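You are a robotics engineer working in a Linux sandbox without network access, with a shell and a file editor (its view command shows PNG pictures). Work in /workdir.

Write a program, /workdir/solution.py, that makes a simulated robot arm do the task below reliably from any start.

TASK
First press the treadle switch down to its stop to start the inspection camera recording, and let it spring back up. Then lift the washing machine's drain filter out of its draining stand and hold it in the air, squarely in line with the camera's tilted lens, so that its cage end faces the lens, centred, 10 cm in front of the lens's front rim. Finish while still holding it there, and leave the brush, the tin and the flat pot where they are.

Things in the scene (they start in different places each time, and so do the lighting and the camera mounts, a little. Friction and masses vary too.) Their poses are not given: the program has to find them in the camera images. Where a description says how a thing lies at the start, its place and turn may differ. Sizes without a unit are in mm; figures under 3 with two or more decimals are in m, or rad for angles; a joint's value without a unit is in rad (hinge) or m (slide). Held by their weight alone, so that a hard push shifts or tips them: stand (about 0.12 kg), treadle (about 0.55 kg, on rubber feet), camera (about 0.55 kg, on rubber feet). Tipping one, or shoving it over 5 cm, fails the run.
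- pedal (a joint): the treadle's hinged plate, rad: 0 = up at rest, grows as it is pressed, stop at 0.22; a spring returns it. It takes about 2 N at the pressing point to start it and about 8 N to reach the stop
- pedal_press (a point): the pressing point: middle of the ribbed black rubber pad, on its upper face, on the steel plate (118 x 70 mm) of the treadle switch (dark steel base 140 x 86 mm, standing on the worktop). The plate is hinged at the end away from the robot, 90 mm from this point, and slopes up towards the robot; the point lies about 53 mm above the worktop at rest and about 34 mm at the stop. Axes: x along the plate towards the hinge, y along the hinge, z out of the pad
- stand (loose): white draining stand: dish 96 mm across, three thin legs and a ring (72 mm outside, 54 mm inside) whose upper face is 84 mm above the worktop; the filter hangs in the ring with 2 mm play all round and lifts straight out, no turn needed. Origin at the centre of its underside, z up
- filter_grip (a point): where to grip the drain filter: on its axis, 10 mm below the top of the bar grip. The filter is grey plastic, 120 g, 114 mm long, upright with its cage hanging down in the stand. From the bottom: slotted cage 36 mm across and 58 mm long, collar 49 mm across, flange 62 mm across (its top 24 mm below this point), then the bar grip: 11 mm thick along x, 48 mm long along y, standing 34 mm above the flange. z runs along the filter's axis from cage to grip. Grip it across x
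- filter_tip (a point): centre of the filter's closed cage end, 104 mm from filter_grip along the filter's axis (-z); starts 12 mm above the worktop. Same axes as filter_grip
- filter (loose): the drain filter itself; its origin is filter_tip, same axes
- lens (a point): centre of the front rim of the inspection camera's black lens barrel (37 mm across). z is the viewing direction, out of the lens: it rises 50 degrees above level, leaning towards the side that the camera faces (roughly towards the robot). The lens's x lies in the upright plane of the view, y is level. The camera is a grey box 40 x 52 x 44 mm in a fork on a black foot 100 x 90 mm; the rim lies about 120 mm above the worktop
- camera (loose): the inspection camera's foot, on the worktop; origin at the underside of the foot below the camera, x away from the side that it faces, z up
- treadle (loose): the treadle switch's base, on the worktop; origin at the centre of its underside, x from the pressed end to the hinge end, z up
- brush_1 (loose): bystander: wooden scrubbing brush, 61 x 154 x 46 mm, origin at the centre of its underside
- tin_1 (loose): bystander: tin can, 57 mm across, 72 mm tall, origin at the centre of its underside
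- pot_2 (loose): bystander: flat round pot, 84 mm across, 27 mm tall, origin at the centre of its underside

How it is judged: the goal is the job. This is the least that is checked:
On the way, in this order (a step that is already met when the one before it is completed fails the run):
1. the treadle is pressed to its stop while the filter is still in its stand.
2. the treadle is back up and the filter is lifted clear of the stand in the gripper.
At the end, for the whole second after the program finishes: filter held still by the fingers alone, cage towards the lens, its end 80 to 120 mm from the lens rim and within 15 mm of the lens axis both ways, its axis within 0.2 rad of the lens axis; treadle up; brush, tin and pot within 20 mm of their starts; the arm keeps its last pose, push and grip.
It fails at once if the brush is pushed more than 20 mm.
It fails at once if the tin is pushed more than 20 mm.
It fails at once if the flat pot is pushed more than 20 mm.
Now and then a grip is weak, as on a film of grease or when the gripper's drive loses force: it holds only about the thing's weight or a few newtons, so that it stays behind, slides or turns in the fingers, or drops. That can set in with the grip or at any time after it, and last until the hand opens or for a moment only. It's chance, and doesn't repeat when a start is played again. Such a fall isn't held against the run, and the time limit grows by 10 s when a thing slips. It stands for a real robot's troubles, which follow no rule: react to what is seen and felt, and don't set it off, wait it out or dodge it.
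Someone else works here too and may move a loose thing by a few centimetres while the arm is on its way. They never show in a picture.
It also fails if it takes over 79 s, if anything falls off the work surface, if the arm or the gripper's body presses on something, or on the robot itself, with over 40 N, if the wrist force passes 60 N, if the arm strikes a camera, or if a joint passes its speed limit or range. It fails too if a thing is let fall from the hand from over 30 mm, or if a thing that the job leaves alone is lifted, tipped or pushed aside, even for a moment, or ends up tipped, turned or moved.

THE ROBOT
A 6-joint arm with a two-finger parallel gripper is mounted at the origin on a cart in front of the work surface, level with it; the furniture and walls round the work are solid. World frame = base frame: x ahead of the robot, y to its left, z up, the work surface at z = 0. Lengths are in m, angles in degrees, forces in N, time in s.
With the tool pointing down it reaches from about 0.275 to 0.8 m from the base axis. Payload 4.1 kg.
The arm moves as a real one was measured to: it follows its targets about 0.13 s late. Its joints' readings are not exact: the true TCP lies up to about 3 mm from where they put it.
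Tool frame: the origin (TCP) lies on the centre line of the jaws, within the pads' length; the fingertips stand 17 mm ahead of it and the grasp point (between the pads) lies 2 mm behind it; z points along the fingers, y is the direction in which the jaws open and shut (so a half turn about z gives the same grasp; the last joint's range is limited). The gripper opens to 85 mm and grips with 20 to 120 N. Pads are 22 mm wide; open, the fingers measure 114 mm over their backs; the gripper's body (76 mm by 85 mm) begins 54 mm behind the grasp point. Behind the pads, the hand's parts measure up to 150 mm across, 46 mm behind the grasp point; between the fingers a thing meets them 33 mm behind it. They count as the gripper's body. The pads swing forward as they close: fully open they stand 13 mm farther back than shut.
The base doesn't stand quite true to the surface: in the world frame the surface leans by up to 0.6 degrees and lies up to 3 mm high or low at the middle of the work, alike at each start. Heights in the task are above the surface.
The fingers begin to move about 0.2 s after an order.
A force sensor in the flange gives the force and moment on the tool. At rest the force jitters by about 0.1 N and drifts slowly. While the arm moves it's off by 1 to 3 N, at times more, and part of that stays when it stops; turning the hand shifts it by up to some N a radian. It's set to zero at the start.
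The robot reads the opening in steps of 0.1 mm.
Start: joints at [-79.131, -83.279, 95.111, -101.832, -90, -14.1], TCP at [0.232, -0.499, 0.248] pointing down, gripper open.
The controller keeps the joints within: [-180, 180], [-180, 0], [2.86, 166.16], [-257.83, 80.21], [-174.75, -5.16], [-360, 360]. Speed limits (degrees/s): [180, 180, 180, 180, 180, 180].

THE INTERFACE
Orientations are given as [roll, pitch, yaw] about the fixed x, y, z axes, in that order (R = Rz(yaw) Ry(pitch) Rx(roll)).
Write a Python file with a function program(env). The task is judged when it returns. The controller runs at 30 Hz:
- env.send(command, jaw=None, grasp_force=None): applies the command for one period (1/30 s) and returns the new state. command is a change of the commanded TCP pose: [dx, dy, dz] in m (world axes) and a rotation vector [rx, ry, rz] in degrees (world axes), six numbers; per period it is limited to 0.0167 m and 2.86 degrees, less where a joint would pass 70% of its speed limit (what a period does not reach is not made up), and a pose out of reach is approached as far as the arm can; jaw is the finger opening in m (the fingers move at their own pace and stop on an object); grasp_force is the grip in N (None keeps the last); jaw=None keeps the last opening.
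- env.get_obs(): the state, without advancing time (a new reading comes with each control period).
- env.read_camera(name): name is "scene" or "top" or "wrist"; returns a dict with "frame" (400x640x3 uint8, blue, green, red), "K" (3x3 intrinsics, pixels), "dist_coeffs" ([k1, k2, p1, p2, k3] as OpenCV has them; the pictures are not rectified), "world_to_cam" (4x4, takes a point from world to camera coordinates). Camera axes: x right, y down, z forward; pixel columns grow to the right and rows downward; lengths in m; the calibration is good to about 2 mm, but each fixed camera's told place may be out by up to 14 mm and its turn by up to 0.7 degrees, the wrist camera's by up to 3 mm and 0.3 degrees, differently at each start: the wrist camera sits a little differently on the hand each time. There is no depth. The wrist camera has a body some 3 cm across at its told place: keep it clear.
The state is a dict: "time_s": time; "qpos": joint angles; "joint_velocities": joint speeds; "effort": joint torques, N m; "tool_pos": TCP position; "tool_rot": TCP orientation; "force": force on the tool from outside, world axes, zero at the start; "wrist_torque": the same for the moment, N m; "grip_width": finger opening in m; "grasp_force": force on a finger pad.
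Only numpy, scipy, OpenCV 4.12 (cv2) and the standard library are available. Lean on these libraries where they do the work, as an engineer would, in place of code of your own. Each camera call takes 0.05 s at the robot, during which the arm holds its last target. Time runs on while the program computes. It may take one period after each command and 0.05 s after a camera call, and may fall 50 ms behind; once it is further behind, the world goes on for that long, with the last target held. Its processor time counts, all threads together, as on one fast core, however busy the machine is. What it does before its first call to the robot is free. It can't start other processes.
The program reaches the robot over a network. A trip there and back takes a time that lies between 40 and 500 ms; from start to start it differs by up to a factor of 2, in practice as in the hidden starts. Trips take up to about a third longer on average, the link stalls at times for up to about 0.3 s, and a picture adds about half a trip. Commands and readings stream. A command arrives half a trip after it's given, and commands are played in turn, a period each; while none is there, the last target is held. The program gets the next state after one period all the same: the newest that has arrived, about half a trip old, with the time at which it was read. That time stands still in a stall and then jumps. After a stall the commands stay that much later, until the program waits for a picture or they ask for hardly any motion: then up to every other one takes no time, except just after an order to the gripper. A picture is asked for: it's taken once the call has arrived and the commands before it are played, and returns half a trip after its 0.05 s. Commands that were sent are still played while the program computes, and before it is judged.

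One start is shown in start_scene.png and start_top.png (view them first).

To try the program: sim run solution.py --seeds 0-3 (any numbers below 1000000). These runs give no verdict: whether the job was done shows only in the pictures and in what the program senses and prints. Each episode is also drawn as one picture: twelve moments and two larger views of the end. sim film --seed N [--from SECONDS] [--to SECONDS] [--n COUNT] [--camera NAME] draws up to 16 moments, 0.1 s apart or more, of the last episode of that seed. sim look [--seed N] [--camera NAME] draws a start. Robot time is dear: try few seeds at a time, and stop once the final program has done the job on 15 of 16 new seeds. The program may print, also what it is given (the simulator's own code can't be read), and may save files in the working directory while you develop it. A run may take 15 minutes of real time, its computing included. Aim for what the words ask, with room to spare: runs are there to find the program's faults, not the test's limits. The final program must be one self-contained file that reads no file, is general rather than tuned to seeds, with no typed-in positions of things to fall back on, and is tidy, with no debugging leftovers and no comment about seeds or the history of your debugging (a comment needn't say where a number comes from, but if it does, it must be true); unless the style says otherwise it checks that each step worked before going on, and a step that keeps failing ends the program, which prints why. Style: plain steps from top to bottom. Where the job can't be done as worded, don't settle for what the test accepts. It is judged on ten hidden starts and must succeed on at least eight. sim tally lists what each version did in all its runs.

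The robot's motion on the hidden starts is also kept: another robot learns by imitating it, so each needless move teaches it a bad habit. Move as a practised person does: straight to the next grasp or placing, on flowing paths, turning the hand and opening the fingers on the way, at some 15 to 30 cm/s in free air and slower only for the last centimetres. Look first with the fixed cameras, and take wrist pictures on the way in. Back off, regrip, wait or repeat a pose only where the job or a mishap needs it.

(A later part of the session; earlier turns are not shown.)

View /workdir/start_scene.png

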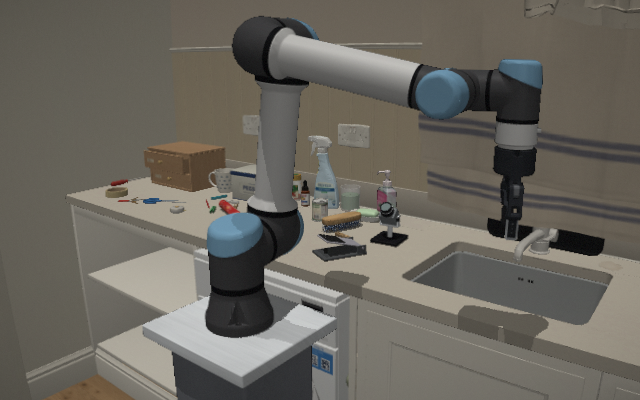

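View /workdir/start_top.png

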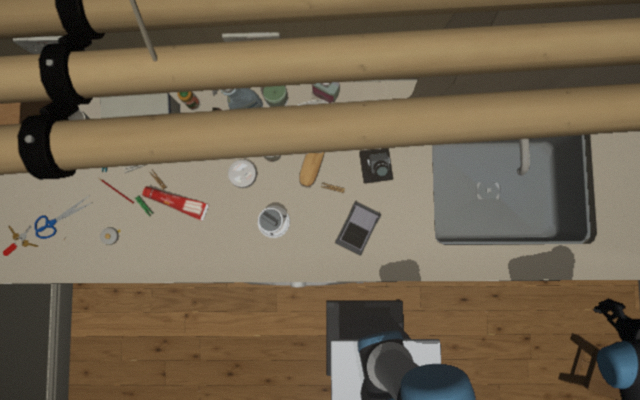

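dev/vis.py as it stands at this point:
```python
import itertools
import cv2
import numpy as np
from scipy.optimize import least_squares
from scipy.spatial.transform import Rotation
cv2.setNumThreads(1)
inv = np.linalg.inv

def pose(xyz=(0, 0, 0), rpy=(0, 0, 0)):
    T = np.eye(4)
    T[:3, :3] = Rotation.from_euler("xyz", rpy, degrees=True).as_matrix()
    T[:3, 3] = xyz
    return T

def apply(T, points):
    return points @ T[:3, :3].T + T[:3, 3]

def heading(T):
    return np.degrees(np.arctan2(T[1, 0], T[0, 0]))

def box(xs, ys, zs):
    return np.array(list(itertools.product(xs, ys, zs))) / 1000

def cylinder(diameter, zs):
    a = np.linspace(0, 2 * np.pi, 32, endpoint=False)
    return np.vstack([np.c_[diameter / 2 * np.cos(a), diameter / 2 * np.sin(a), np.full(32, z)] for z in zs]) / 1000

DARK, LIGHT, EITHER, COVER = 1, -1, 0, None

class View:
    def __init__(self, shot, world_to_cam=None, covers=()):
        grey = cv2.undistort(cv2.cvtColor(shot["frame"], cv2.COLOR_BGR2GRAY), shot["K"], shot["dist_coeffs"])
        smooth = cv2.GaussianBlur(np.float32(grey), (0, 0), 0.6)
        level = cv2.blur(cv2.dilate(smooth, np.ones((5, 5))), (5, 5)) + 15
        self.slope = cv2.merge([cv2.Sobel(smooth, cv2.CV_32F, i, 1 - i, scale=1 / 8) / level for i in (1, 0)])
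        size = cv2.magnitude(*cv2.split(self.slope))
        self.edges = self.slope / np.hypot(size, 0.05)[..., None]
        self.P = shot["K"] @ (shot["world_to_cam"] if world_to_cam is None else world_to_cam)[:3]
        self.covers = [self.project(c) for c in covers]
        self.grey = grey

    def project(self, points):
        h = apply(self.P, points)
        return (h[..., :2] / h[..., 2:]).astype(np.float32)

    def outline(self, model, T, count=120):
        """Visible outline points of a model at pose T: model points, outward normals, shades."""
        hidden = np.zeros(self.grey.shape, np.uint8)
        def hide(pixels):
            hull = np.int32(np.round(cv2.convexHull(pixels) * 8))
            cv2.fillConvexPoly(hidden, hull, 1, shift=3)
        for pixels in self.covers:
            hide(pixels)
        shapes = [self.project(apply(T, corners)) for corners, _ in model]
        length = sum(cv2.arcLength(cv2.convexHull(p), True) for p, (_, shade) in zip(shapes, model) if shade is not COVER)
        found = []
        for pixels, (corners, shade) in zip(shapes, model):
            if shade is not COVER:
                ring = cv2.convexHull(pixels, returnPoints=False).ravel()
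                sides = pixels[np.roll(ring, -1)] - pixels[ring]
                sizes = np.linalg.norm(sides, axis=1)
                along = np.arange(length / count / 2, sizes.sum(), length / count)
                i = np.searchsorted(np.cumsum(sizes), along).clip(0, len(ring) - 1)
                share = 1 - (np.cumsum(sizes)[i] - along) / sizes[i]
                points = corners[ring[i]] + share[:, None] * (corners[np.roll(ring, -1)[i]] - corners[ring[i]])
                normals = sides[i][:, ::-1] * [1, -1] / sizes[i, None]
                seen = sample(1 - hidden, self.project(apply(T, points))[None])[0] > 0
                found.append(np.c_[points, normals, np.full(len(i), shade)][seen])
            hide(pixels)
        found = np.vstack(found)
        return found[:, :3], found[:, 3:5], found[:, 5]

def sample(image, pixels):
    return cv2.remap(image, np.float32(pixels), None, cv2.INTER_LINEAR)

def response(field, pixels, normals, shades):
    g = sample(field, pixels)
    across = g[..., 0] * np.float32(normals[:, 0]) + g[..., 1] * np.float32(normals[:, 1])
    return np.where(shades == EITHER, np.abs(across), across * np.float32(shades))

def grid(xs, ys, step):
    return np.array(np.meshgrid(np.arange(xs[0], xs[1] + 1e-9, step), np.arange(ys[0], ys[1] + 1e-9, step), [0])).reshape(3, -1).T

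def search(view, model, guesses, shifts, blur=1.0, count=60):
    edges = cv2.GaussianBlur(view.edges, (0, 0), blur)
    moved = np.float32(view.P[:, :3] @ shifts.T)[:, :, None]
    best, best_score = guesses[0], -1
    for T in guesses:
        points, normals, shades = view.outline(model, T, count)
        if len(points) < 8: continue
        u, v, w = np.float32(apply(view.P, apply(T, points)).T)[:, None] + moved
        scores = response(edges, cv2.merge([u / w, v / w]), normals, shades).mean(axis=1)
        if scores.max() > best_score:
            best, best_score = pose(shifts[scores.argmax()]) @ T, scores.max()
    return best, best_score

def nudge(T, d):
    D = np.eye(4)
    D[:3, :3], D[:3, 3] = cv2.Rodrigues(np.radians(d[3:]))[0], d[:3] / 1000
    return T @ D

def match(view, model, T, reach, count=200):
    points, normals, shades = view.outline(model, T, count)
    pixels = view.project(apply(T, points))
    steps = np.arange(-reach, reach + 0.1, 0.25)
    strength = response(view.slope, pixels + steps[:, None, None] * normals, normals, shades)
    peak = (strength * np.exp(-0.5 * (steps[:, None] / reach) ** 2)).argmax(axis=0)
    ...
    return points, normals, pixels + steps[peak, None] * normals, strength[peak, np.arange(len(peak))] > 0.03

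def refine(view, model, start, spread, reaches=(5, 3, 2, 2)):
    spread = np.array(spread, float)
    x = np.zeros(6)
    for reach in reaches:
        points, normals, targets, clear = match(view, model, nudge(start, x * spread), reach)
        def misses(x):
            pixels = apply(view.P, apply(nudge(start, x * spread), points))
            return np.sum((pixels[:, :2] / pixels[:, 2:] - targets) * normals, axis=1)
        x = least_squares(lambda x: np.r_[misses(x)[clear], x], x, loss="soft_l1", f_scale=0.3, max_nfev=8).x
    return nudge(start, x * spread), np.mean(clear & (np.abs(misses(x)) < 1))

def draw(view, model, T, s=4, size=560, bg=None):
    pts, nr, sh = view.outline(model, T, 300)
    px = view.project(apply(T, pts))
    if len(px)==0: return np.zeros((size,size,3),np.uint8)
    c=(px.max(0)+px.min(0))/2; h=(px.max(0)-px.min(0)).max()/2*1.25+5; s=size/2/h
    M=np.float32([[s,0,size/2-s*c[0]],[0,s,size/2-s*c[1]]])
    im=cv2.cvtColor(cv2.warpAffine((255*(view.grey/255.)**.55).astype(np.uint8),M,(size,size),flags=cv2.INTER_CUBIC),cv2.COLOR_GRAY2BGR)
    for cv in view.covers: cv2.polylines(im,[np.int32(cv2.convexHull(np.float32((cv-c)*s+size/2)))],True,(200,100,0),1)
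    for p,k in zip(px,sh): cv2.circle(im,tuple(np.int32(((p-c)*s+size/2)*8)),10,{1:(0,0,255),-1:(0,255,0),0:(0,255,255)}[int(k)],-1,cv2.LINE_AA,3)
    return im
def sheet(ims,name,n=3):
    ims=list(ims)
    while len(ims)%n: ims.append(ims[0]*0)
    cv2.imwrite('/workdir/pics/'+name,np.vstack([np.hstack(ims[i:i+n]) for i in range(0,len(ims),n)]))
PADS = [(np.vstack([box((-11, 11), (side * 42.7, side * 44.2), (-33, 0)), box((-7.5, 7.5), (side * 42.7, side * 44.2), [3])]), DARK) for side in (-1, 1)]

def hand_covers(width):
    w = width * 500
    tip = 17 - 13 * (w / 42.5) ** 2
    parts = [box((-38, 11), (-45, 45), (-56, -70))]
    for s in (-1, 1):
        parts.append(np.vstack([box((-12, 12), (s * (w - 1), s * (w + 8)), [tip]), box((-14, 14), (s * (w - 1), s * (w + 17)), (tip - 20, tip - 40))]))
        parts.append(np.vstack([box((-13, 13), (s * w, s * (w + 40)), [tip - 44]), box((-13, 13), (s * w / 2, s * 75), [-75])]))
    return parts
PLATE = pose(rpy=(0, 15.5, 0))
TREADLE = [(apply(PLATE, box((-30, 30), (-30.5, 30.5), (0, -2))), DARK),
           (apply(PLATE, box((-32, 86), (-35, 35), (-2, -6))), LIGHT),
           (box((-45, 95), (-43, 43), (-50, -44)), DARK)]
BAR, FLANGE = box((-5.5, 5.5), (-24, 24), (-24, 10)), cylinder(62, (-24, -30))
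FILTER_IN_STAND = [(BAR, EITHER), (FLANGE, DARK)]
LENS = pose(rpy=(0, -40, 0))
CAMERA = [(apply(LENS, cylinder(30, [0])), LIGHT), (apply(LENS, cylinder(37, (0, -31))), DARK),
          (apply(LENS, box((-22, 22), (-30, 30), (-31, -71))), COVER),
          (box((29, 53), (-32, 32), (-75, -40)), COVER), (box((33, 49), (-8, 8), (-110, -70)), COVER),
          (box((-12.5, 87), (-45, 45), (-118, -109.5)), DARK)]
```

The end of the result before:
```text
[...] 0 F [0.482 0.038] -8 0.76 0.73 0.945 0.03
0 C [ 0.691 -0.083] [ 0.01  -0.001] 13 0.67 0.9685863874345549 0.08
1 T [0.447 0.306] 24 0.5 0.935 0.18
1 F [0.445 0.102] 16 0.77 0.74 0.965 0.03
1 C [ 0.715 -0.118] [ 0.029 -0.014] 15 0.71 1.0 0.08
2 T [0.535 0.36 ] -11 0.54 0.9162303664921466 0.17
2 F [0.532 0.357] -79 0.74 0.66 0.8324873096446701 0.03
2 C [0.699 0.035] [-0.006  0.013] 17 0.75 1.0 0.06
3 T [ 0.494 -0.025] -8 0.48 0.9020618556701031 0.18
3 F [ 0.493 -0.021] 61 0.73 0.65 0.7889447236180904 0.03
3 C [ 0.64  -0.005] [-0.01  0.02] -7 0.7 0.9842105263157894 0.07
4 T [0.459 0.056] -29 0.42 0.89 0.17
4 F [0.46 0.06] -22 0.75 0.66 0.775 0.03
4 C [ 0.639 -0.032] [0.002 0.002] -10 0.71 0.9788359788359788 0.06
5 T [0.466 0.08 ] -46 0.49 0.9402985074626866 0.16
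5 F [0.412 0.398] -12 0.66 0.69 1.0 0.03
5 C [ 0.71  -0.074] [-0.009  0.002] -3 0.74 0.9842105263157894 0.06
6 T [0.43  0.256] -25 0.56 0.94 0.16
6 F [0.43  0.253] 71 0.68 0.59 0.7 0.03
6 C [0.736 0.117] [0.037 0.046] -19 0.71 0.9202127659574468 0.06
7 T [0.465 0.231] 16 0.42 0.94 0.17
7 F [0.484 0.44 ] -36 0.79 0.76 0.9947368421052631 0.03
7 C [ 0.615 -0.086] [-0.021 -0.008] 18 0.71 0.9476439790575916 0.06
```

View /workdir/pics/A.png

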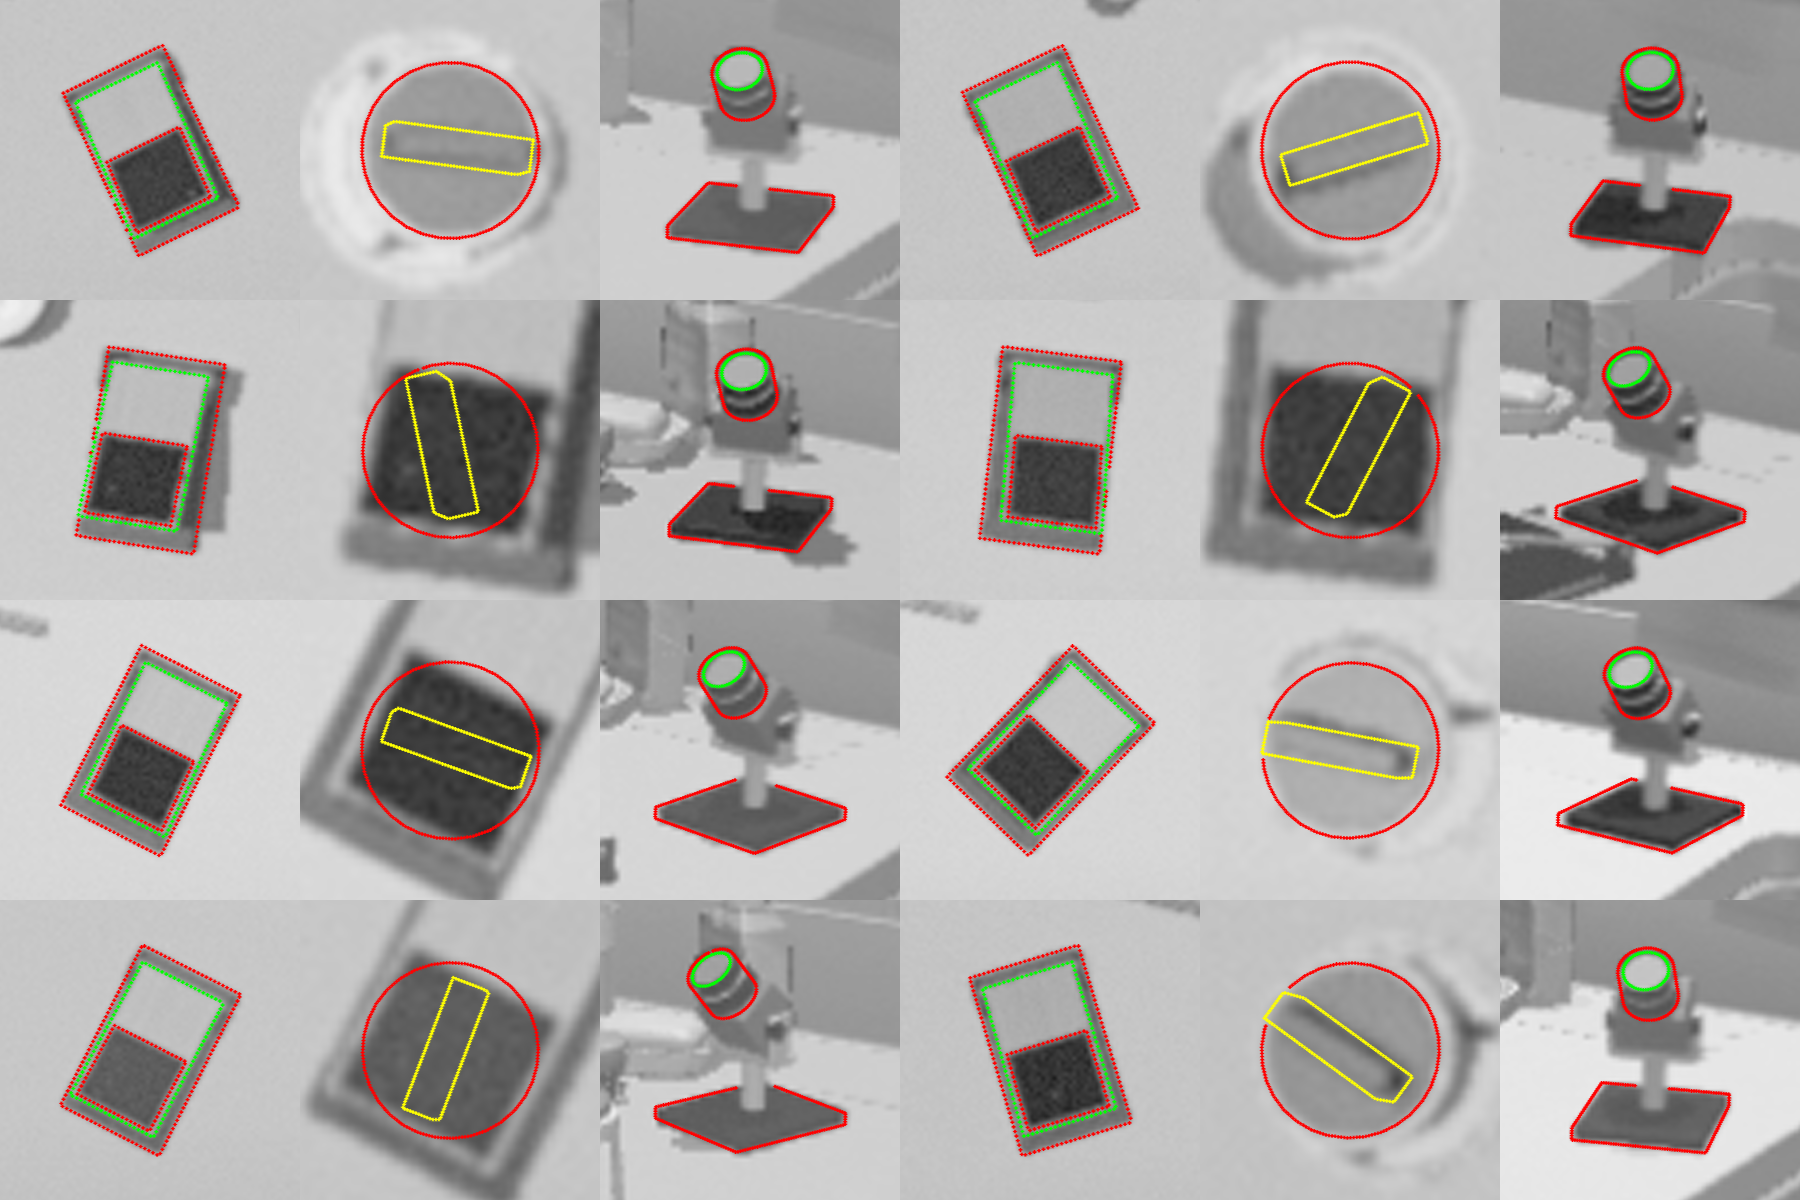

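```bash
cd /workdir; cat > solution.py <<'E'
"""Press the treadle, lift the drain filter out of its stand and hold it in front of the lens.

Things are found by matching the outlines of simple solid models to the edges in a picture:
roughly with the fixed cameras, then exactly with the wrist camera on the way in.
Poses are 4x4 matrices in metres; the models are written in millimetres.
"""
import itertools
from collections import deque

import cv2
import numpy as np
from numpy.linalg import inv, norm
from scipy.optimize import least_squares
from scipy.spatial.transform import Rotation

RATE = 30
FAST, SLOW, TURN_RATE = 0.27, 0.10, 50  # m/s, m/s, degrees/s
TRIES = 4


class Failed(Exception):
    """A step that could not be made to work."""


# ---------------------------------------------------------------- geometry

def pose(xyz=(0, 0, 0), rpy=(0, 0, 0)):
    T = np.eye(4)
    T[:3, :3] = Rotation.from_euler("xyz", rpy, degrees=True).as_matrix()
    T[:3, 3] = xyz
    return T


def raised(T, height):
    return pose((0, 0, height)) @ T


def nudged(T, change):
    """T moved along (mm) and turned about (degrees) its own axes."""
    D = np.eye(4)
    D[:3, :3], D[:3, 3] = cv2.Rodrigues(np.radians(change[3:]))[0], change[:3] / 1000
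    return T @ D


def difference(A, B):
    """Shift and rotation vector (degrees), in world axes, that take pose A to pose B."""
    return np.r_[B[:3, 3] - A[:3, 3], Rotation.from_matrix(B[:3, :3] @ A[:3, :3].T).as_rotvec(degrees=True)]


def close(A, B, distance, angle):
    change = difference(A, B)
    return norm(change[:3]) < distance and norm(change[3:]) < angle


def heading(T):
    return np.degrees(np.arctan2(T[1, 0], T[0, 0]))


def towards(A, B, distance):
    """Pose A shifted level in the direction of B."""
    way = (B[:3, 3] - A[:3, 3]) * [1, 1, 0]
    return pose(way * distance / max(norm(way), distance)) @ A


def apply(T, points):
    return points @ T[:3, :3].T + T[:3, 3]


def grid(x, y, z=(0,)):
    return np.array(np.meshgrid(x, y, z)).reshape(3, -1).T


def span(reach, step):
    return np.arange(-reach, reach + step / 2, step)


def turns(T, reach, step):
    return [T @ pose(rpy=(0, 0, angle)) for angle in span(reach, step)]


# ---------------------------------------------------------------- models
# A model lists convex parts from front to back, each with how it looks against its surroundings.

DARK, LIGHT, EITHER, COVER = 1, -1, 0, None


def box(x, y, z):
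    return grid(x, y, z) / 1000


def cylinder(diameter, heights):
    angles = np.linspace(0, 2 * np.pi, 32, endpoint=False)
    return np.array([(diameter / 2 * np.cos(a), diameter / 2 * np.sin(a), z) for z in heights for a in angles]) / 1000


# Treadle: origin at the pressing point, x level towards the hinge. Pad, plate, base.
PRESS_HEIGHT = 0.053
PRESS_STROKE = np.array([-0.004, 0, -0.019])
PLATE = pose(rpy=(0, 15.5, 0))
TREADLE = [(apply(PLATE, box((-30, 30), (-30.5, 30.5), (0, -2))), DARK),
           (apply(PLATE, box((-32, 86), (-35, 35), (-2, -6))), LIGHT),
           (box((-45, 95), (-43, 43), (-50, -44)), DARK)]

# Filter: origin at the grip point, z from cage to grip.
GRIP_HEIGHT, GRIP_TO_TIP, BAR_THICKNESS = 0.116, 0.104, 0.011
BAR = box((-5.5, 5.5), (-24, 24), (-24, 10))
FLANGE, COLLAR, CAGE = cylinder(62, (-24, -30)), cylinder(49, (-30, -46)), cylinder(36, (-46, -104))
FILTER_IN_STAND = [(BAR, EITHER), (FLANGE, DARK)]
FILTER = [(BAR, EITHER), (FLANGE, EITHER), (COLLAR, EITHER), (CAGE, EITHER)]

# Inspection camera: origin at the lens, x level and away from the side that it faces.
# Glass, barrel, box, fork, post, foot.
LENS_HEIGHT, VIEWING_DISTANCE = 0.120, 0.100
LENS = pose(rpy=(0, -40, 0))
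CAMERA = [(apply(LENS, cylinder(30, [0])), LIGHT),
          (apply(LENS, cylinder(37, (0, -31))), DARK),
          (apply(LENS, box((-22, 22), (-30, 30), (-31, -71))), COVER),
          (box((29, 53), (-32, 32), (-75, -40)), COVER),
          (box((33, 49), (-8, 8), (-110, -70)), COVER),
          (box((-12.5, 87), (-45, 45), (-118, -109.5)), DARK)]

# Hand, in the tool frame.
FINGERTIP = 0.017
OPEN_PADS = [(np.vstack([box((-11, 11), (side * 42.7, side * 44.2), (-33, 0)),
                         box((-7.5, 7.5), (side * 42.7, side * 44.2), [3])]), DARK) for side in (-1, 1)]


def hand_parts(opening):
    """The palm, fingers and links, which hide part of the wrist picture."""
    half = opening * 500
    tip = 17 - 13 * (half / 42.5) ** 2
    parts = [box((-38, 11), (-45, 45), (-56, -70))]
    for side in (-1, 1):
        parts.append(np.vstack([box((-12, 12), (side * (half - 1), side * (half + 8)), [tip]),
                                box((-14, 14), (side * (half - 1), side * (half + 17)), (tip - 20, tip - 40))]))
        parts.append(np.vstack([box((-13, 13), (side * half, side * (half + 40)), [tip - 44]),
                                box((-13, 13), (side * half / 2, side * 75), [-75])]))
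    return parts


# ---------------------------------------------------------------- seeing

def sample(image, pixels):
    return cv2.remap(image, np.float32(pixels), None, cv2.INTER_LINEAR)


def blank(mask, pixels):
    cv2.fillConvexPoly(mask, np.int32(cv2.convexHull(pixels) * 8), 0, shift=3)


def across(field, pixels, normals, shades):
    """A gradient field's component across an outline, positive where it has the expected sense."""
    gradient = sample(field, pixels)
    value = gradient[..., 0] * normals[:, 0] + gradient[..., 1] * normals[:, 1]
    return np.where(shades == EITHER, np.abs(value), value * shades)


class View:
    """The edges of one picture, and the means to fit models to them."""

    def __init__(self, shot):
        self.P = shot["K"] @ shot["world_to_cam"][:3]
        grey = cv2.undistort(cv2.cvtColor(shot["frame"], cv2.COLOR_BGR2GRAY), shot["K"], shot["dist_coeffs"])
        grey = cv2.GaussianBlur(np.float32(grey), (0, 0), 0.6)
        level = cv2.blur(cv2.dilate(grey, np.ones((5, 5))), (5, 5)) + 15
        slopes = [cv2.Sobel(grey, cv2.CV_32F, i, 1 - i, scale=1 / 8) / level for i in (1, 0)]
        size = np.hypot(cv2.magnitude(*slopes), 0.04)
        self.slope = cv2.merge(slopes)
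        self.direction = cv2.merge([slope / size for slope in slopes])
        self.usable = np.ones(grey.shape, np.uint8)

    def project(self, points):
        h = apply(self.P, points)
        return np.float32(h[:, :2] / h[:, 2:])

    def ignore(self, parts, T):
        for corners in parts:
            blank(self.usable, self.project(apply(T, corners)))

    def outline(self, model, T, count):
        """Points along the model's outline at pose T, with their outward normals and shades."""
        shapes = [self.project(apply(T, corners)) for corners, _ in model]
        spacing = sum(cv2.arcLength(cv2.convexHull(pixels), True)
                      for pixels, (_, shade) in zip(shapes, model) if shade is not COVER) / count
        free, rows = np.ones_like(self.usable), []
        for pixels, (corners, shade) in zip(shapes, model):
            if shade is not COVER:
                first = cv2.convexHull(pixels, returnPoints=False).ravel()
                second = np.roll(first, -1)
                sides = pixels[second] - pixels[first]
                lengths = norm(sides, axis=1)
                ends = np.cumsum(lengths)
                along = np.linspace(0, ends[-1], int(ends[-1] / spacing) + 3)[1:-1]
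                i = np.searchsorted(ends, along)
                share = (ends[i] - along) / lengths[i]
                points = corners[second[i]] + share[:, None] * (corners[first[i]] - corners[second[i]])
                normals = sides[i, ::-1] * [1, -1] / lengths[i, None]
                seen = sample(free, self.project(apply(T, points))[None])[0] > 0
                rows.append(np.c_[points, normals, np.full(len(i), shade)][seen])
            blank(free, pixels)
        rows = np.float32(np.vstack(rows))
        return rows[:, :3], rows[:, 3:5], rows[:, 5]

    def search(self, model, guesses, shifts, blur):
        """Of all guesses, each shifted in all ways, the pose whose outline lies best on the edges."""
        field = cv2.GaussianBlur(self.direction * self.usable[..., None], (0, 0), blur)
        offsets = np.float32(self.P[:, :3] @ shifts.T)[:, :, None]
        best, best_score = guesses[0], 0
        for T in guesses:
            points, normals, shades = self.outline(model, T, 70)
            if len(points) < 10:
                continue
            u, v, w = np.float32(apply(self.P, apply(T, points)).T)[:, None] + offsets
            agreement = across(field, cv2.merge([u / w, v / w]), normals, shades)
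            scores = (agreement * np.abs(agreement)).mean(axis=1)
            if scores.max() > best_score:
                best, best_score = pose(shifts[scores.argmax()]) @ T, scores.max()
        return best

    def refine(self, model, start, spread, reach):
        """The pose near start that fits best, and the share of the visible outline that lies on an edge.

        spread is the expected error of start along and about its axes, reach that of its outline in pixels.
        """
        spread, x = np.array(spread, float), np.zeros(6)
        for width in np.linspace(reach, 1.5, 4):
            T = nudged(start, x * spread)
            points, normals, shades = self.outline(model, T, 220)
            if len(points) < 40:
                return T, 0
            pixels, steps = self.project(apply(T, points)), span(width, 0.25)[:, None]
            strength = across(self.slope, pixels + steps[..., None] * normals, normals, shades)
            peaks = (strength * np.exp(-0.5 * (steps / width) ** 2)).argmax(axis=0)
            edges = pixels + steps[peaks] * normals
            visible = sample(self.usable, pixels[None])[0] > 0
            found = visible & (across(self.direction, edges[None], normals, shades)[0] > 0.5)

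            def misses(x):
                h = apply(self.P, apply(nudged(start, x * spread), points))
                return np.sum((h[:, :2] / h[:, 2:] - edges) * normals, axis=1)[found]

            x = least_squares(lambda x: np.r_[misses(x), x], x, loss="soft_l1", f_scale=0.3, max_nfev=8).x
        return nudged(start, x * spread), np.sum(np.abs(misses(x)) < 1) / max(visible.sum(), 60)

    def find(self, model, guesses, shifts, spread, blur=1.5, least=0.5):
        """The model's pose, or None if too little of its outline is there."""
        T, support = self.refine(model, self.search(model, guesses, shifts, blur), spread, 3 * blur)
        return T if support >= least else None


# ---------------------------------------------------------------- moving

class Arm:
    def __init__(self, env):
        self.env = env
        self.state = env.get_obs()
        self.target = self.measured()
        self.seen_from = self.target
        self.told_mount = self.true_mount = None

    def measured(self):
        return pose(self.state["tool_pos"], self.state["tool_rot"])

    def step(self, target, jaw=None, force=None):
        self.state = self.env.send(difference(self.target, target), jaw, force)
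        self.target = target

    def move(self, *legs, jaw=None, blend=0.5, until=lambda: False):
        """Flow through (pose, speed) legs, rounding the corners; brake early once until() holds."""
        start, path = self.target, [np.zeros(6)]
        for goal, speed in legs:
            end = difference(start, goal)
            seconds = max(norm((end - path[-1])[:3]) / speed, norm((end - path[-1])[3:]) / TURN_RATE)
            path.extend(np.linspace(path[-1], end, int(seconds * RATE) + 2)[1:])
        weights = np.hanning(int(blend * RATE) + 2)[1:-1]
        recent, ahead = deque([path[0]] * len(weights), len(weights)), deque(path[1:])
        while ahead or np.any(recent[0] != recent[-1]):
            recent.append(ahead.popleft() if ahead else recent[-1])
            change = np.average(recent, axis=0, weights=weights)
            target = pose(start[:3, 3] + change[:3])
            target[:3, :3] = Rotation.from_rotvec(change[3:], degrees=True).as_matrix() @ start[:3, :3]
            self.step(target, jaw)
            if until():
                ahead.clear()

    def set_jaw(self, jaw, force=None):
        """Open or shut the fingers and wait until they have stopped."""
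        widths = deque(maxlen=4)
        first, began = self.state["grip_width"], self.state["time_s"]
        while self.state["time_s"] < began + 2.5:
            before = self.state["time_s"]
            self.step(self.target, jaw, force)
            if self.state["time_s"] > before:
                widths.append(self.state["grip_width"])
            if len(widths) == 4 and np.ptp(widths) < 0.0003 and abs(widths[-1] - first) > 0.002:
                return

    def calibrate_wrist_camera(self):
        """Find where the wrist camera really sits from where it sees the open fingers' pads."""
        shot, tool = self.env.read_camera("wrist"), self.measured()
        self.told_mount = shot["world_to_cam"] @ tool
        pads, support = View(shot).refine(OPEN_PADS, tool, (2, 2, 2, 0, 0, 0), 7)
        self.true_mount = shot["world_to_cam"] @ (pads if support > 0.5 else tool)

    def look(self):
        """A wrist picture; seen_from becomes the tool's pose at that moment."""
        shot = self.env.read_camera("wrist")
        self.state = self.env.get_obs()
        self.seen_from = inv(shot["world_to_cam"]) @ self.told_mount
        view = View({**shot, "world_to_cam": self.true_mount @ inv(self.seen_from)})
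        view.ignore(hand_parts(self.state["grip_width"]), self.seen_from)
        return view


def hand_on(thing, height=0.0):
    """The tool pointing down at a thing's origin, with the jaws along the thing's x."""
    return raised(pose(thing[:3, 3], (180, 0, heading(thing) - 90)), height)


# ---------------------------------------------------------------- the steps

WORKTOP = grid(np.arange(0.3, 0.86, 0.005), np.arange(-0.35, 0.6, 0.005))
NEARBY = grid(span(0.06, 0.002), span(0.06, 0.002))
FLAT, UPRIGHT = (10, 10, 0, 0, 0, 10), (5, 5, 3, 0.5, 0.5, 5)


def survey(env):
    """Rough poses of the treadle, the filter and the inspection camera, from the fixed cameras."""
    for _ in range(TRIES):
        top, scene = View(env.read_camera("top")), View(env.read_camera("scene"))
        middle = pose(WORKTOP.mean(axis=0))
        shifts = WORKTOP - middle[:3, 3]
        treadle = top.find(TREADLE, turns(raised(middle, PRESS_HEIGHT), 60, 12), shifts, FLAT, 0.8, 0.6)
        if treadle is None:
            continue
        top.ignore([corners for corners, _ in TREADLE], treadle)
        flange = top.search([(FLANGE, DARK)], [raised(middle, GRIP_HEIGHT)], shifts, 0.7)
        filter_ = top.find(FILTER_IN_STAND, turns(flange, 90, 10), grid(span(0.004, 0.001), span(0.004, 0.001)), FLAT, 0.5)
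        camera = scene.find(CAMERA, turns(raised(middle, LENS_HEIGHT), 40, 20), shifts, FLAT, 0.7, 0.6)
        if filter_ is not None and camera is not None:
            return treadle, filter_, camera
    raise Failed("the fixed cameras do not show the treadle, the filter and the inspection camera")


def press_to_stop(arm, treadle):
    """Press along the pad's own path, creeping the last millimetres. True if the stop was felt."""
    stroke = treadle[:3, :3] @ PRESS_STROKE
    touch = hand_on(treadle, FINGERTIP + 0.002)
    stop = pose(stroke) @ hand_on(treadle, FINGERTIP)
    unloaded = arm.state["force"][2]
    arm.move((raised(touch, 0.015), SLOW), (touch, 0.05), (raised(stop, 0.0025), 0.03), blend=0.35)
    while arm.target[2, 3] > stop[2, 3] - 0.008:
        if arm.state["force"][2] - unloaded > 14:
            return abs(arm.state["tool_pos"][2] - stop[2, 3]) < 0.006
        caught_up = arm.state["tool_pos"][2] - arm.target[2, 3] < 0.002
        arm.step(raised(arm.target, -0.003 / RATE * caught_up))
    return False


def press_treadle(arm, treadle, filter_):
    hover = hand_on(treadle, 0.075)
    arm.move((towards(raised(hover, 0.07), arm.target, 0.06), FAST), (hover, FAST), jaw=0)
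    for _ in range(TRIES):
        seen = arm.look().find(TREADLE, turns(treadle, 20, 5), NEARBY, UPRIGHT)
        if seen is not None:
            treadle = seen
            stopped = press_to_stop(arm, treadle)
            away = towards(hand_on(treadle, 0.11), filter_, 0.025)
            arm.move((hand_on(treadle, 0.03), SLOW), (away, FAST), blend=0.25)
            after = arm.look().find(TREADLE, turns(treadle, 20, 10), NEARBY, UPRIGHT)
            print("press", stopped, after is not None and (difference(treadle, after)*[1000,1000,1000,1,1,1]).round(1))
            if stopped and after is not None and close(treadle, after, 0.01, 10):
                return
            treadle = treadle if after is None else after
        arm.move((hand_on(treadle, 0.10), SLOW))
    raise Failed("the treadle could not be pressed to its stop and seen back up")


def holding(arm):
    return arm.state["grip_width"] > BAR_THICKNESS / 2


def grip_in_stand(arm, filter_):
    """Grip the bar. Returns the filter's pose, or None if it is not in its stand."""
    hover = hand_on(filter_, 0.065)
    arm.move((hover, FAST), jaw=0.06)
    filter_ = arm.look().find(FILTER_IN_STAND, turns(filter_, 90, 10), NEARBY, UPRIGHT)
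    for _ in range(TRIES):
        grip = hand_on(filter_)
        arm.move((raised(grip, 0.035), SLOW), (grip, SLOW), blend=0.4)
        filter_ = arm.look().find(FILTER_IN_STAND, turns(filter_, 20, 10), NEARBY, UPRIGHT)
        print("grip", (difference(grip, hand_on(filter_))*[1000,1000,1000,1,1,1]).round(1))
        break
    arm.set_jaw(0, 60)
    return filter_


def showing_pose(camera, held):
    """The tool pose that puts the held filter on the lens axis, its tip at the viewing distance."""
    return camera @ LENS @ pose((0, 0, VIEWING_DISTANCE + GRIP_TO_TIP)) @ inv(held)


def show_filter(arm, camera, held):
    short = showing_pose(camera, held) @ pose((-0.05, 0, -0.03))
    arm.move((raised(arm.target, 0.115), 0.18), (short, FAST))
    for i in range(2):
        view = arm.look()
        now, q = view.refine(FILTER, arm.seen_from @ held, (1, 5, 5, 5, 0.3, 0.3), 4)
        print("held", (difference(held, inv(arm.seen_from) @ now)*[1000,1000,1000,1,1,1]).round(1), q)
        view.ignore([corners for corners, _ in FILTER], now)
        camera = view.find(CAMERA, turns(camera, 20, 10), grid(span(0.1, 0.002), span(0.1, 0.002)), UPRIGHT)
        print("cam", camera[:3,3], heading(camera))
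        if i == 0:
            arm.move((showing_pose(camera, held), SLOW))


def program(env):
    cv2.setNumThreads(1)
    arm = Arm(env)
    try:
        treadle, filter_, camera = survey(env)
        arm.calibrate_wrist_camera()
        press_treadle(arm, treadle, filter_)
        filter_ = grip_in_stand(arm, filter_)
        show_filter(arm, camera, inv(hand_on(filter_)) @ filter_)
    except Failed as reason:
        print("Stopped:", reason)
E
cat > dev/rec.py <<'E'
import sys,pickle,time,traceback,numpy as np,importlib.util
sp=importlib.util.spec_from_file_location('solution','/workdir/solution.py');S=importlib.util.module_from_spec(sp);sp.loader.exec_module(S)
class Rec:
    def __init__(s,env): s.env=env;s.log=[];s.pics=[];s.fits=[]
    def get_obs(s): return s.env.get_obs()
    def send(s,c,jaw=None,f=None):
        o=s.env.send(c,jaw,f);s.log.append((np.array(c),jaw,o));return o
    def read_camera(s,n):
        c=s.env.read_camera(n);s.pics.append((n,c,s.env.get_obs()));return c
def program(env,wrap=Rec):
    r=wrap(env);orig=S.View.refine
    def refine(self,model,start,spread,reach):
        T,q=orig(self,model,start,spread,reach)
        name=next((k for k,v in vars(S).items() if v is model),'?')
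        self.idx=getattr(self,'idx',None)
        r.fits.append((self.n,name,model,T,q,self.P,self.usable.copy()))
        print('  t=%.1f %s %s q=%.2f'%(r.pics[self.n][2]['time_s'],r.pics[self.n][0],name,q),(T[:3,3]*1000).round(1),round(S.heading(T),1))
        return T,q
    init=S.View.__init__
    def ini(self,shot): init(self,shot);self.n=len(r.pics)-1
    S.View.refine=refine;S.View.__init__=ini
    try: S.program(r)
    except Exception: print(traceback.format_exc())
    key='%05d'%(abs(r.pics[0][1]['world_to_cam'][0,3])*1e6%1e5)
    print('key',key,'end',r.get_obs()['time_s'],r.get_obs()['grip_width'],r.get_obs()['grasp_force'])
    pickle.dump((r.pics,r.log,r.fits),open('/workdir/data/run_%s.pkl'%key,'wb'))
E
cat > dev/show.py <<'E'
import sys,pickle,cv2,numpy as np
sys.path.insert(0,'/workdir');import solution as S
def draw(frame,c,P,usable,model,T,size=450,txt=''):
    v=S.View(c);v.P=P;v.usable=usable
    im=cv2.undistort(frame,c['K'],c['dist_coeffs'])
    pts,nr,sh=v.outline(model,T,200)
    if len(pts)==0: return np.zeros((size,size,3),np.uint8)
    px=v.project(S.apply(T,pts))
    ce=(px.max(0)+px.min(0))/2; h=(px.max(0)-px.min(0)).max()/2*1.4+5; s=size/2/h
    M=np.float32([[s,0,size/2-s*ce[0]],[0,s,size/2-s*ce[1]]])
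    im=cv2.warpAffine((255*(im/255.)**.6).astype(np.uint8),M,(size,size),flags=cv2.INTER_CUBIC)
    u=cv2.warpAffine(usable,M,(size,size));cv2.drawContours(im,cv2.findContours(1-u,cv2.RETR_LIST,1)[0],-1,(255,120,0),1)
    for p,k in zip(px,sh): cv2.circle(im,tuple(np.int32(((p-ce)*s+size/2)*8)),9,{1:(0,0,255),-1:(0,255,0),0:(0,255,255)}[int(k)],-1,cv2.LINE_AA,3)
    cv2.putText(im,txt,(4,16),0,.5,(255,0,255),1)
    return im
def sheet(ims,name,n=4):
    ims=list(ims)
    while len(ims)%n: ims.append(ims[0]*0)
    cv2.imwrite('/workdir/pics/'+name,np.vstack([np.hstack(ims[i:i+n]) for i in range(0,len(ims),n)]))
if __name__=='__main__':
    ims=[]
    for key in sys.argv[2:]:
        pics,log,fits=pickle.load(open(f'/workdir/data/run_{key}.pkl','rb'))
        for n,name,model,T,q,P,u in fits[int(sys.argv[1]):]:
            ims.append(draw(pics[n][1]['frame'],pics[n][1],P,u,model,T,txt='%s %d %s %.2f'%(key,n,name,q)))
    sheet(ims,'A.png')
E
python3 - <<'E'
s=open('/workdir/dev/rec.py').read()
s=s.replace("self.n=len(r.pics)-1","self.n=max(i for i,p in enumerate(r.pics) if p[1]['frame'] is shot['frame'])")
open('/workdir/dev/rec.py','w').write(s)
import sys,pickle,time;sys.path.insert(0,'/workdir');import solution as S
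for i in range(8):
    d=pickle.load(open(f'/workdir/data/start_{i}.pkl','rb'))
    class E:
        def read_camera(s,n): return d[n]
    t=time.time();print([(T[:2,3].round(3),round(S.heading(T))) for T in S.survey(E())],time.time()-t)
E
```

```text
[(array([0.432, 0.329]), 26), (array([0.483, 0.038]), -7), (array([ 0.691, -0.084]), 12)] 0.374586820602417
[(array([0.447, 0.306]), 24), (array([0.444, 0.102]), 17), (array([ 0.716, -0.117]), 15)] 0.33728909492492676
[(array([0.535, 0.36 ]), -11), (array([0.442, 0.183]), -46), (array([0.699, 0.035]), 16)] 0.29506707191467285
[(array([ 0.494, -0.025]), -8), (array([ 0.651, -0.031]), -6), (array([ 0.64 , -0.005]), -7)] 0.27267885208129883
[(array([0.459, 0.057]), -30), (array([0.512, 0.235]), -29), (array([ 0.638, -0.032]), -10)] 0.2779960632324219
[(array([0.466, 0.08 ]), -46), (array([ 0.715, -0.054]), 76), (array([ 0.709, -0.074]), -3)] 0.2889704704284668
[(array([0.43 , 0.256]), -25), (array([0.481, 0.044]), -61), (array([0.736, 0.117]), -19)] 0.3100118637084961
[(array([0.465, 0.231]), 16), (array([0.484, 0.44 ]), -35), (array([ 0.615, -0.086]), 18)] 0.28981542587280273
```

```bash
cd /workdir; cat > dev/c4.py <<'E'
import sys,pickle,time;sys.path.insert(0,'/workdir');import solution as S
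from solution import *
true={0:(.483,.038),1:(.444,.102),2:(.442,.18),3:(.402,.314),4:(.512,.235),5:(.413,.397),6:(.477,.045),7:(.484,.44)}
for c in (.04,.02):
 for blur,step in((.7,.005),(.3,.0035)):
  for pw in (1,2,4):
   out=[]
   for i in range(8):
    d=pickle.load(open(f'/workdir/data/start_{i}.pkl','rb'));v=View(d['top'])
    v.direction=v.slope/np.hypot(norm(v.slope,axis=2),c)[...,None]
    G=grid(np.arange(.3,.7,step),np.arange(-.35,.6,step));mid=G.mean(0);T=pose(mid+[0,0,.116])
    field=cv2.GaussianBlur(v.direction,(0,0),blur)
    p,n,s=v.outline([(FLANGE,DARK)],T,40)
    u,vv,w=np.float32(apply(v.P,apply(T,p)).T)[:,None]+np.float32(v.P[:,:3]@(G-mid).T)[:,:,None]
    a=across(field,cv2.merge([u/w,vv/w]),n,s);sc=(a*np.abs(a)**(pw-1)).mean(1)
    near=norm(G[:,:2]-true[i],axis=1)<.02
    out.append('%.2f/%.2f'%(sc[near].max(),sc[~near].max()))
   print(c,blur,pw,*out)
E
python3 dev/c4.py
```

```text
0.04 0.7 1 0.78/0.73 0.79/0.71 0.72/0.76 0.67/0.75 0.73/0.76 0.68/0.68 0.67/0.69 0.84/0.76
0.04 0.7 2 0.63/0.58 0.63/0.54 0.53/0.60 0.48/0.59 0.57/0.60 0.50/0.49 0.49/0.53 0.71/0.59
0.04 0.7 4 0.44/0.40 0.42/0.37 0.40/0.41 0.27/0.40 0.37/0.40 0.30/0.33 0.29/0.35 0.51/0.38
0.04 0.3 1 0.91/0.82 0.90/0.76 0.84/0.82 0.85/0.84 0.86/0.81 0.81/0.74 0.80/0.77 0.92/0.83
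0.04 0.3 2 0.83/0.69 0.82/0.61 0.74/0.70 0.73/0.71 0.75/0.67 0.67/0.59 0.65/0.64 0.84/0.71
0.04 0.3 4 0.71/0.52 0.68/0.45 0.59/0.53 0.55/0.54 0.57/0.49 0.49/0.43 0.45/0.48 0.71/0.54
0.02 0.7 1 0.84/0.78 0.86/0.78 0.76/0.80 0.74/0.79 0.82/0.81 0.77/0.71 0.77/0.74 0.89/0.79
0.02 0.7 2 0.73/0.64 0.74/0.63 0.60/0.66 0.58/0.65 0.70/0.67 0.63/0.53 0.63/0.61 0.80/0.65
0.02 0.7 4 0.58/0.47 0.57/0.45 0.50/0.47 0.38/0.47 0.55/0.49 0.46/0.37 0.46/0.44 0.65/0.45
0.02 0.3 1 0.95/0.86 0.95/0.80 0.88/0.87 0.91/0.86 0.93/0.86 0.90/0.77 0.90/0.82 0.97/0.86
0.02 0.3 2 0.91/0.75 0.91/0.67 0.80/0.76 0.84/0.76 0.88/0.74 0.82/0.64 0.82/0.72 0.93/0.76
0.02 0.3 4 0.84/0.61 0.84/0.51 0.71/0.61 0.73/0.60 0.78/0.58 0.70/0.49 0.69/0.58 0.87/0.62
```

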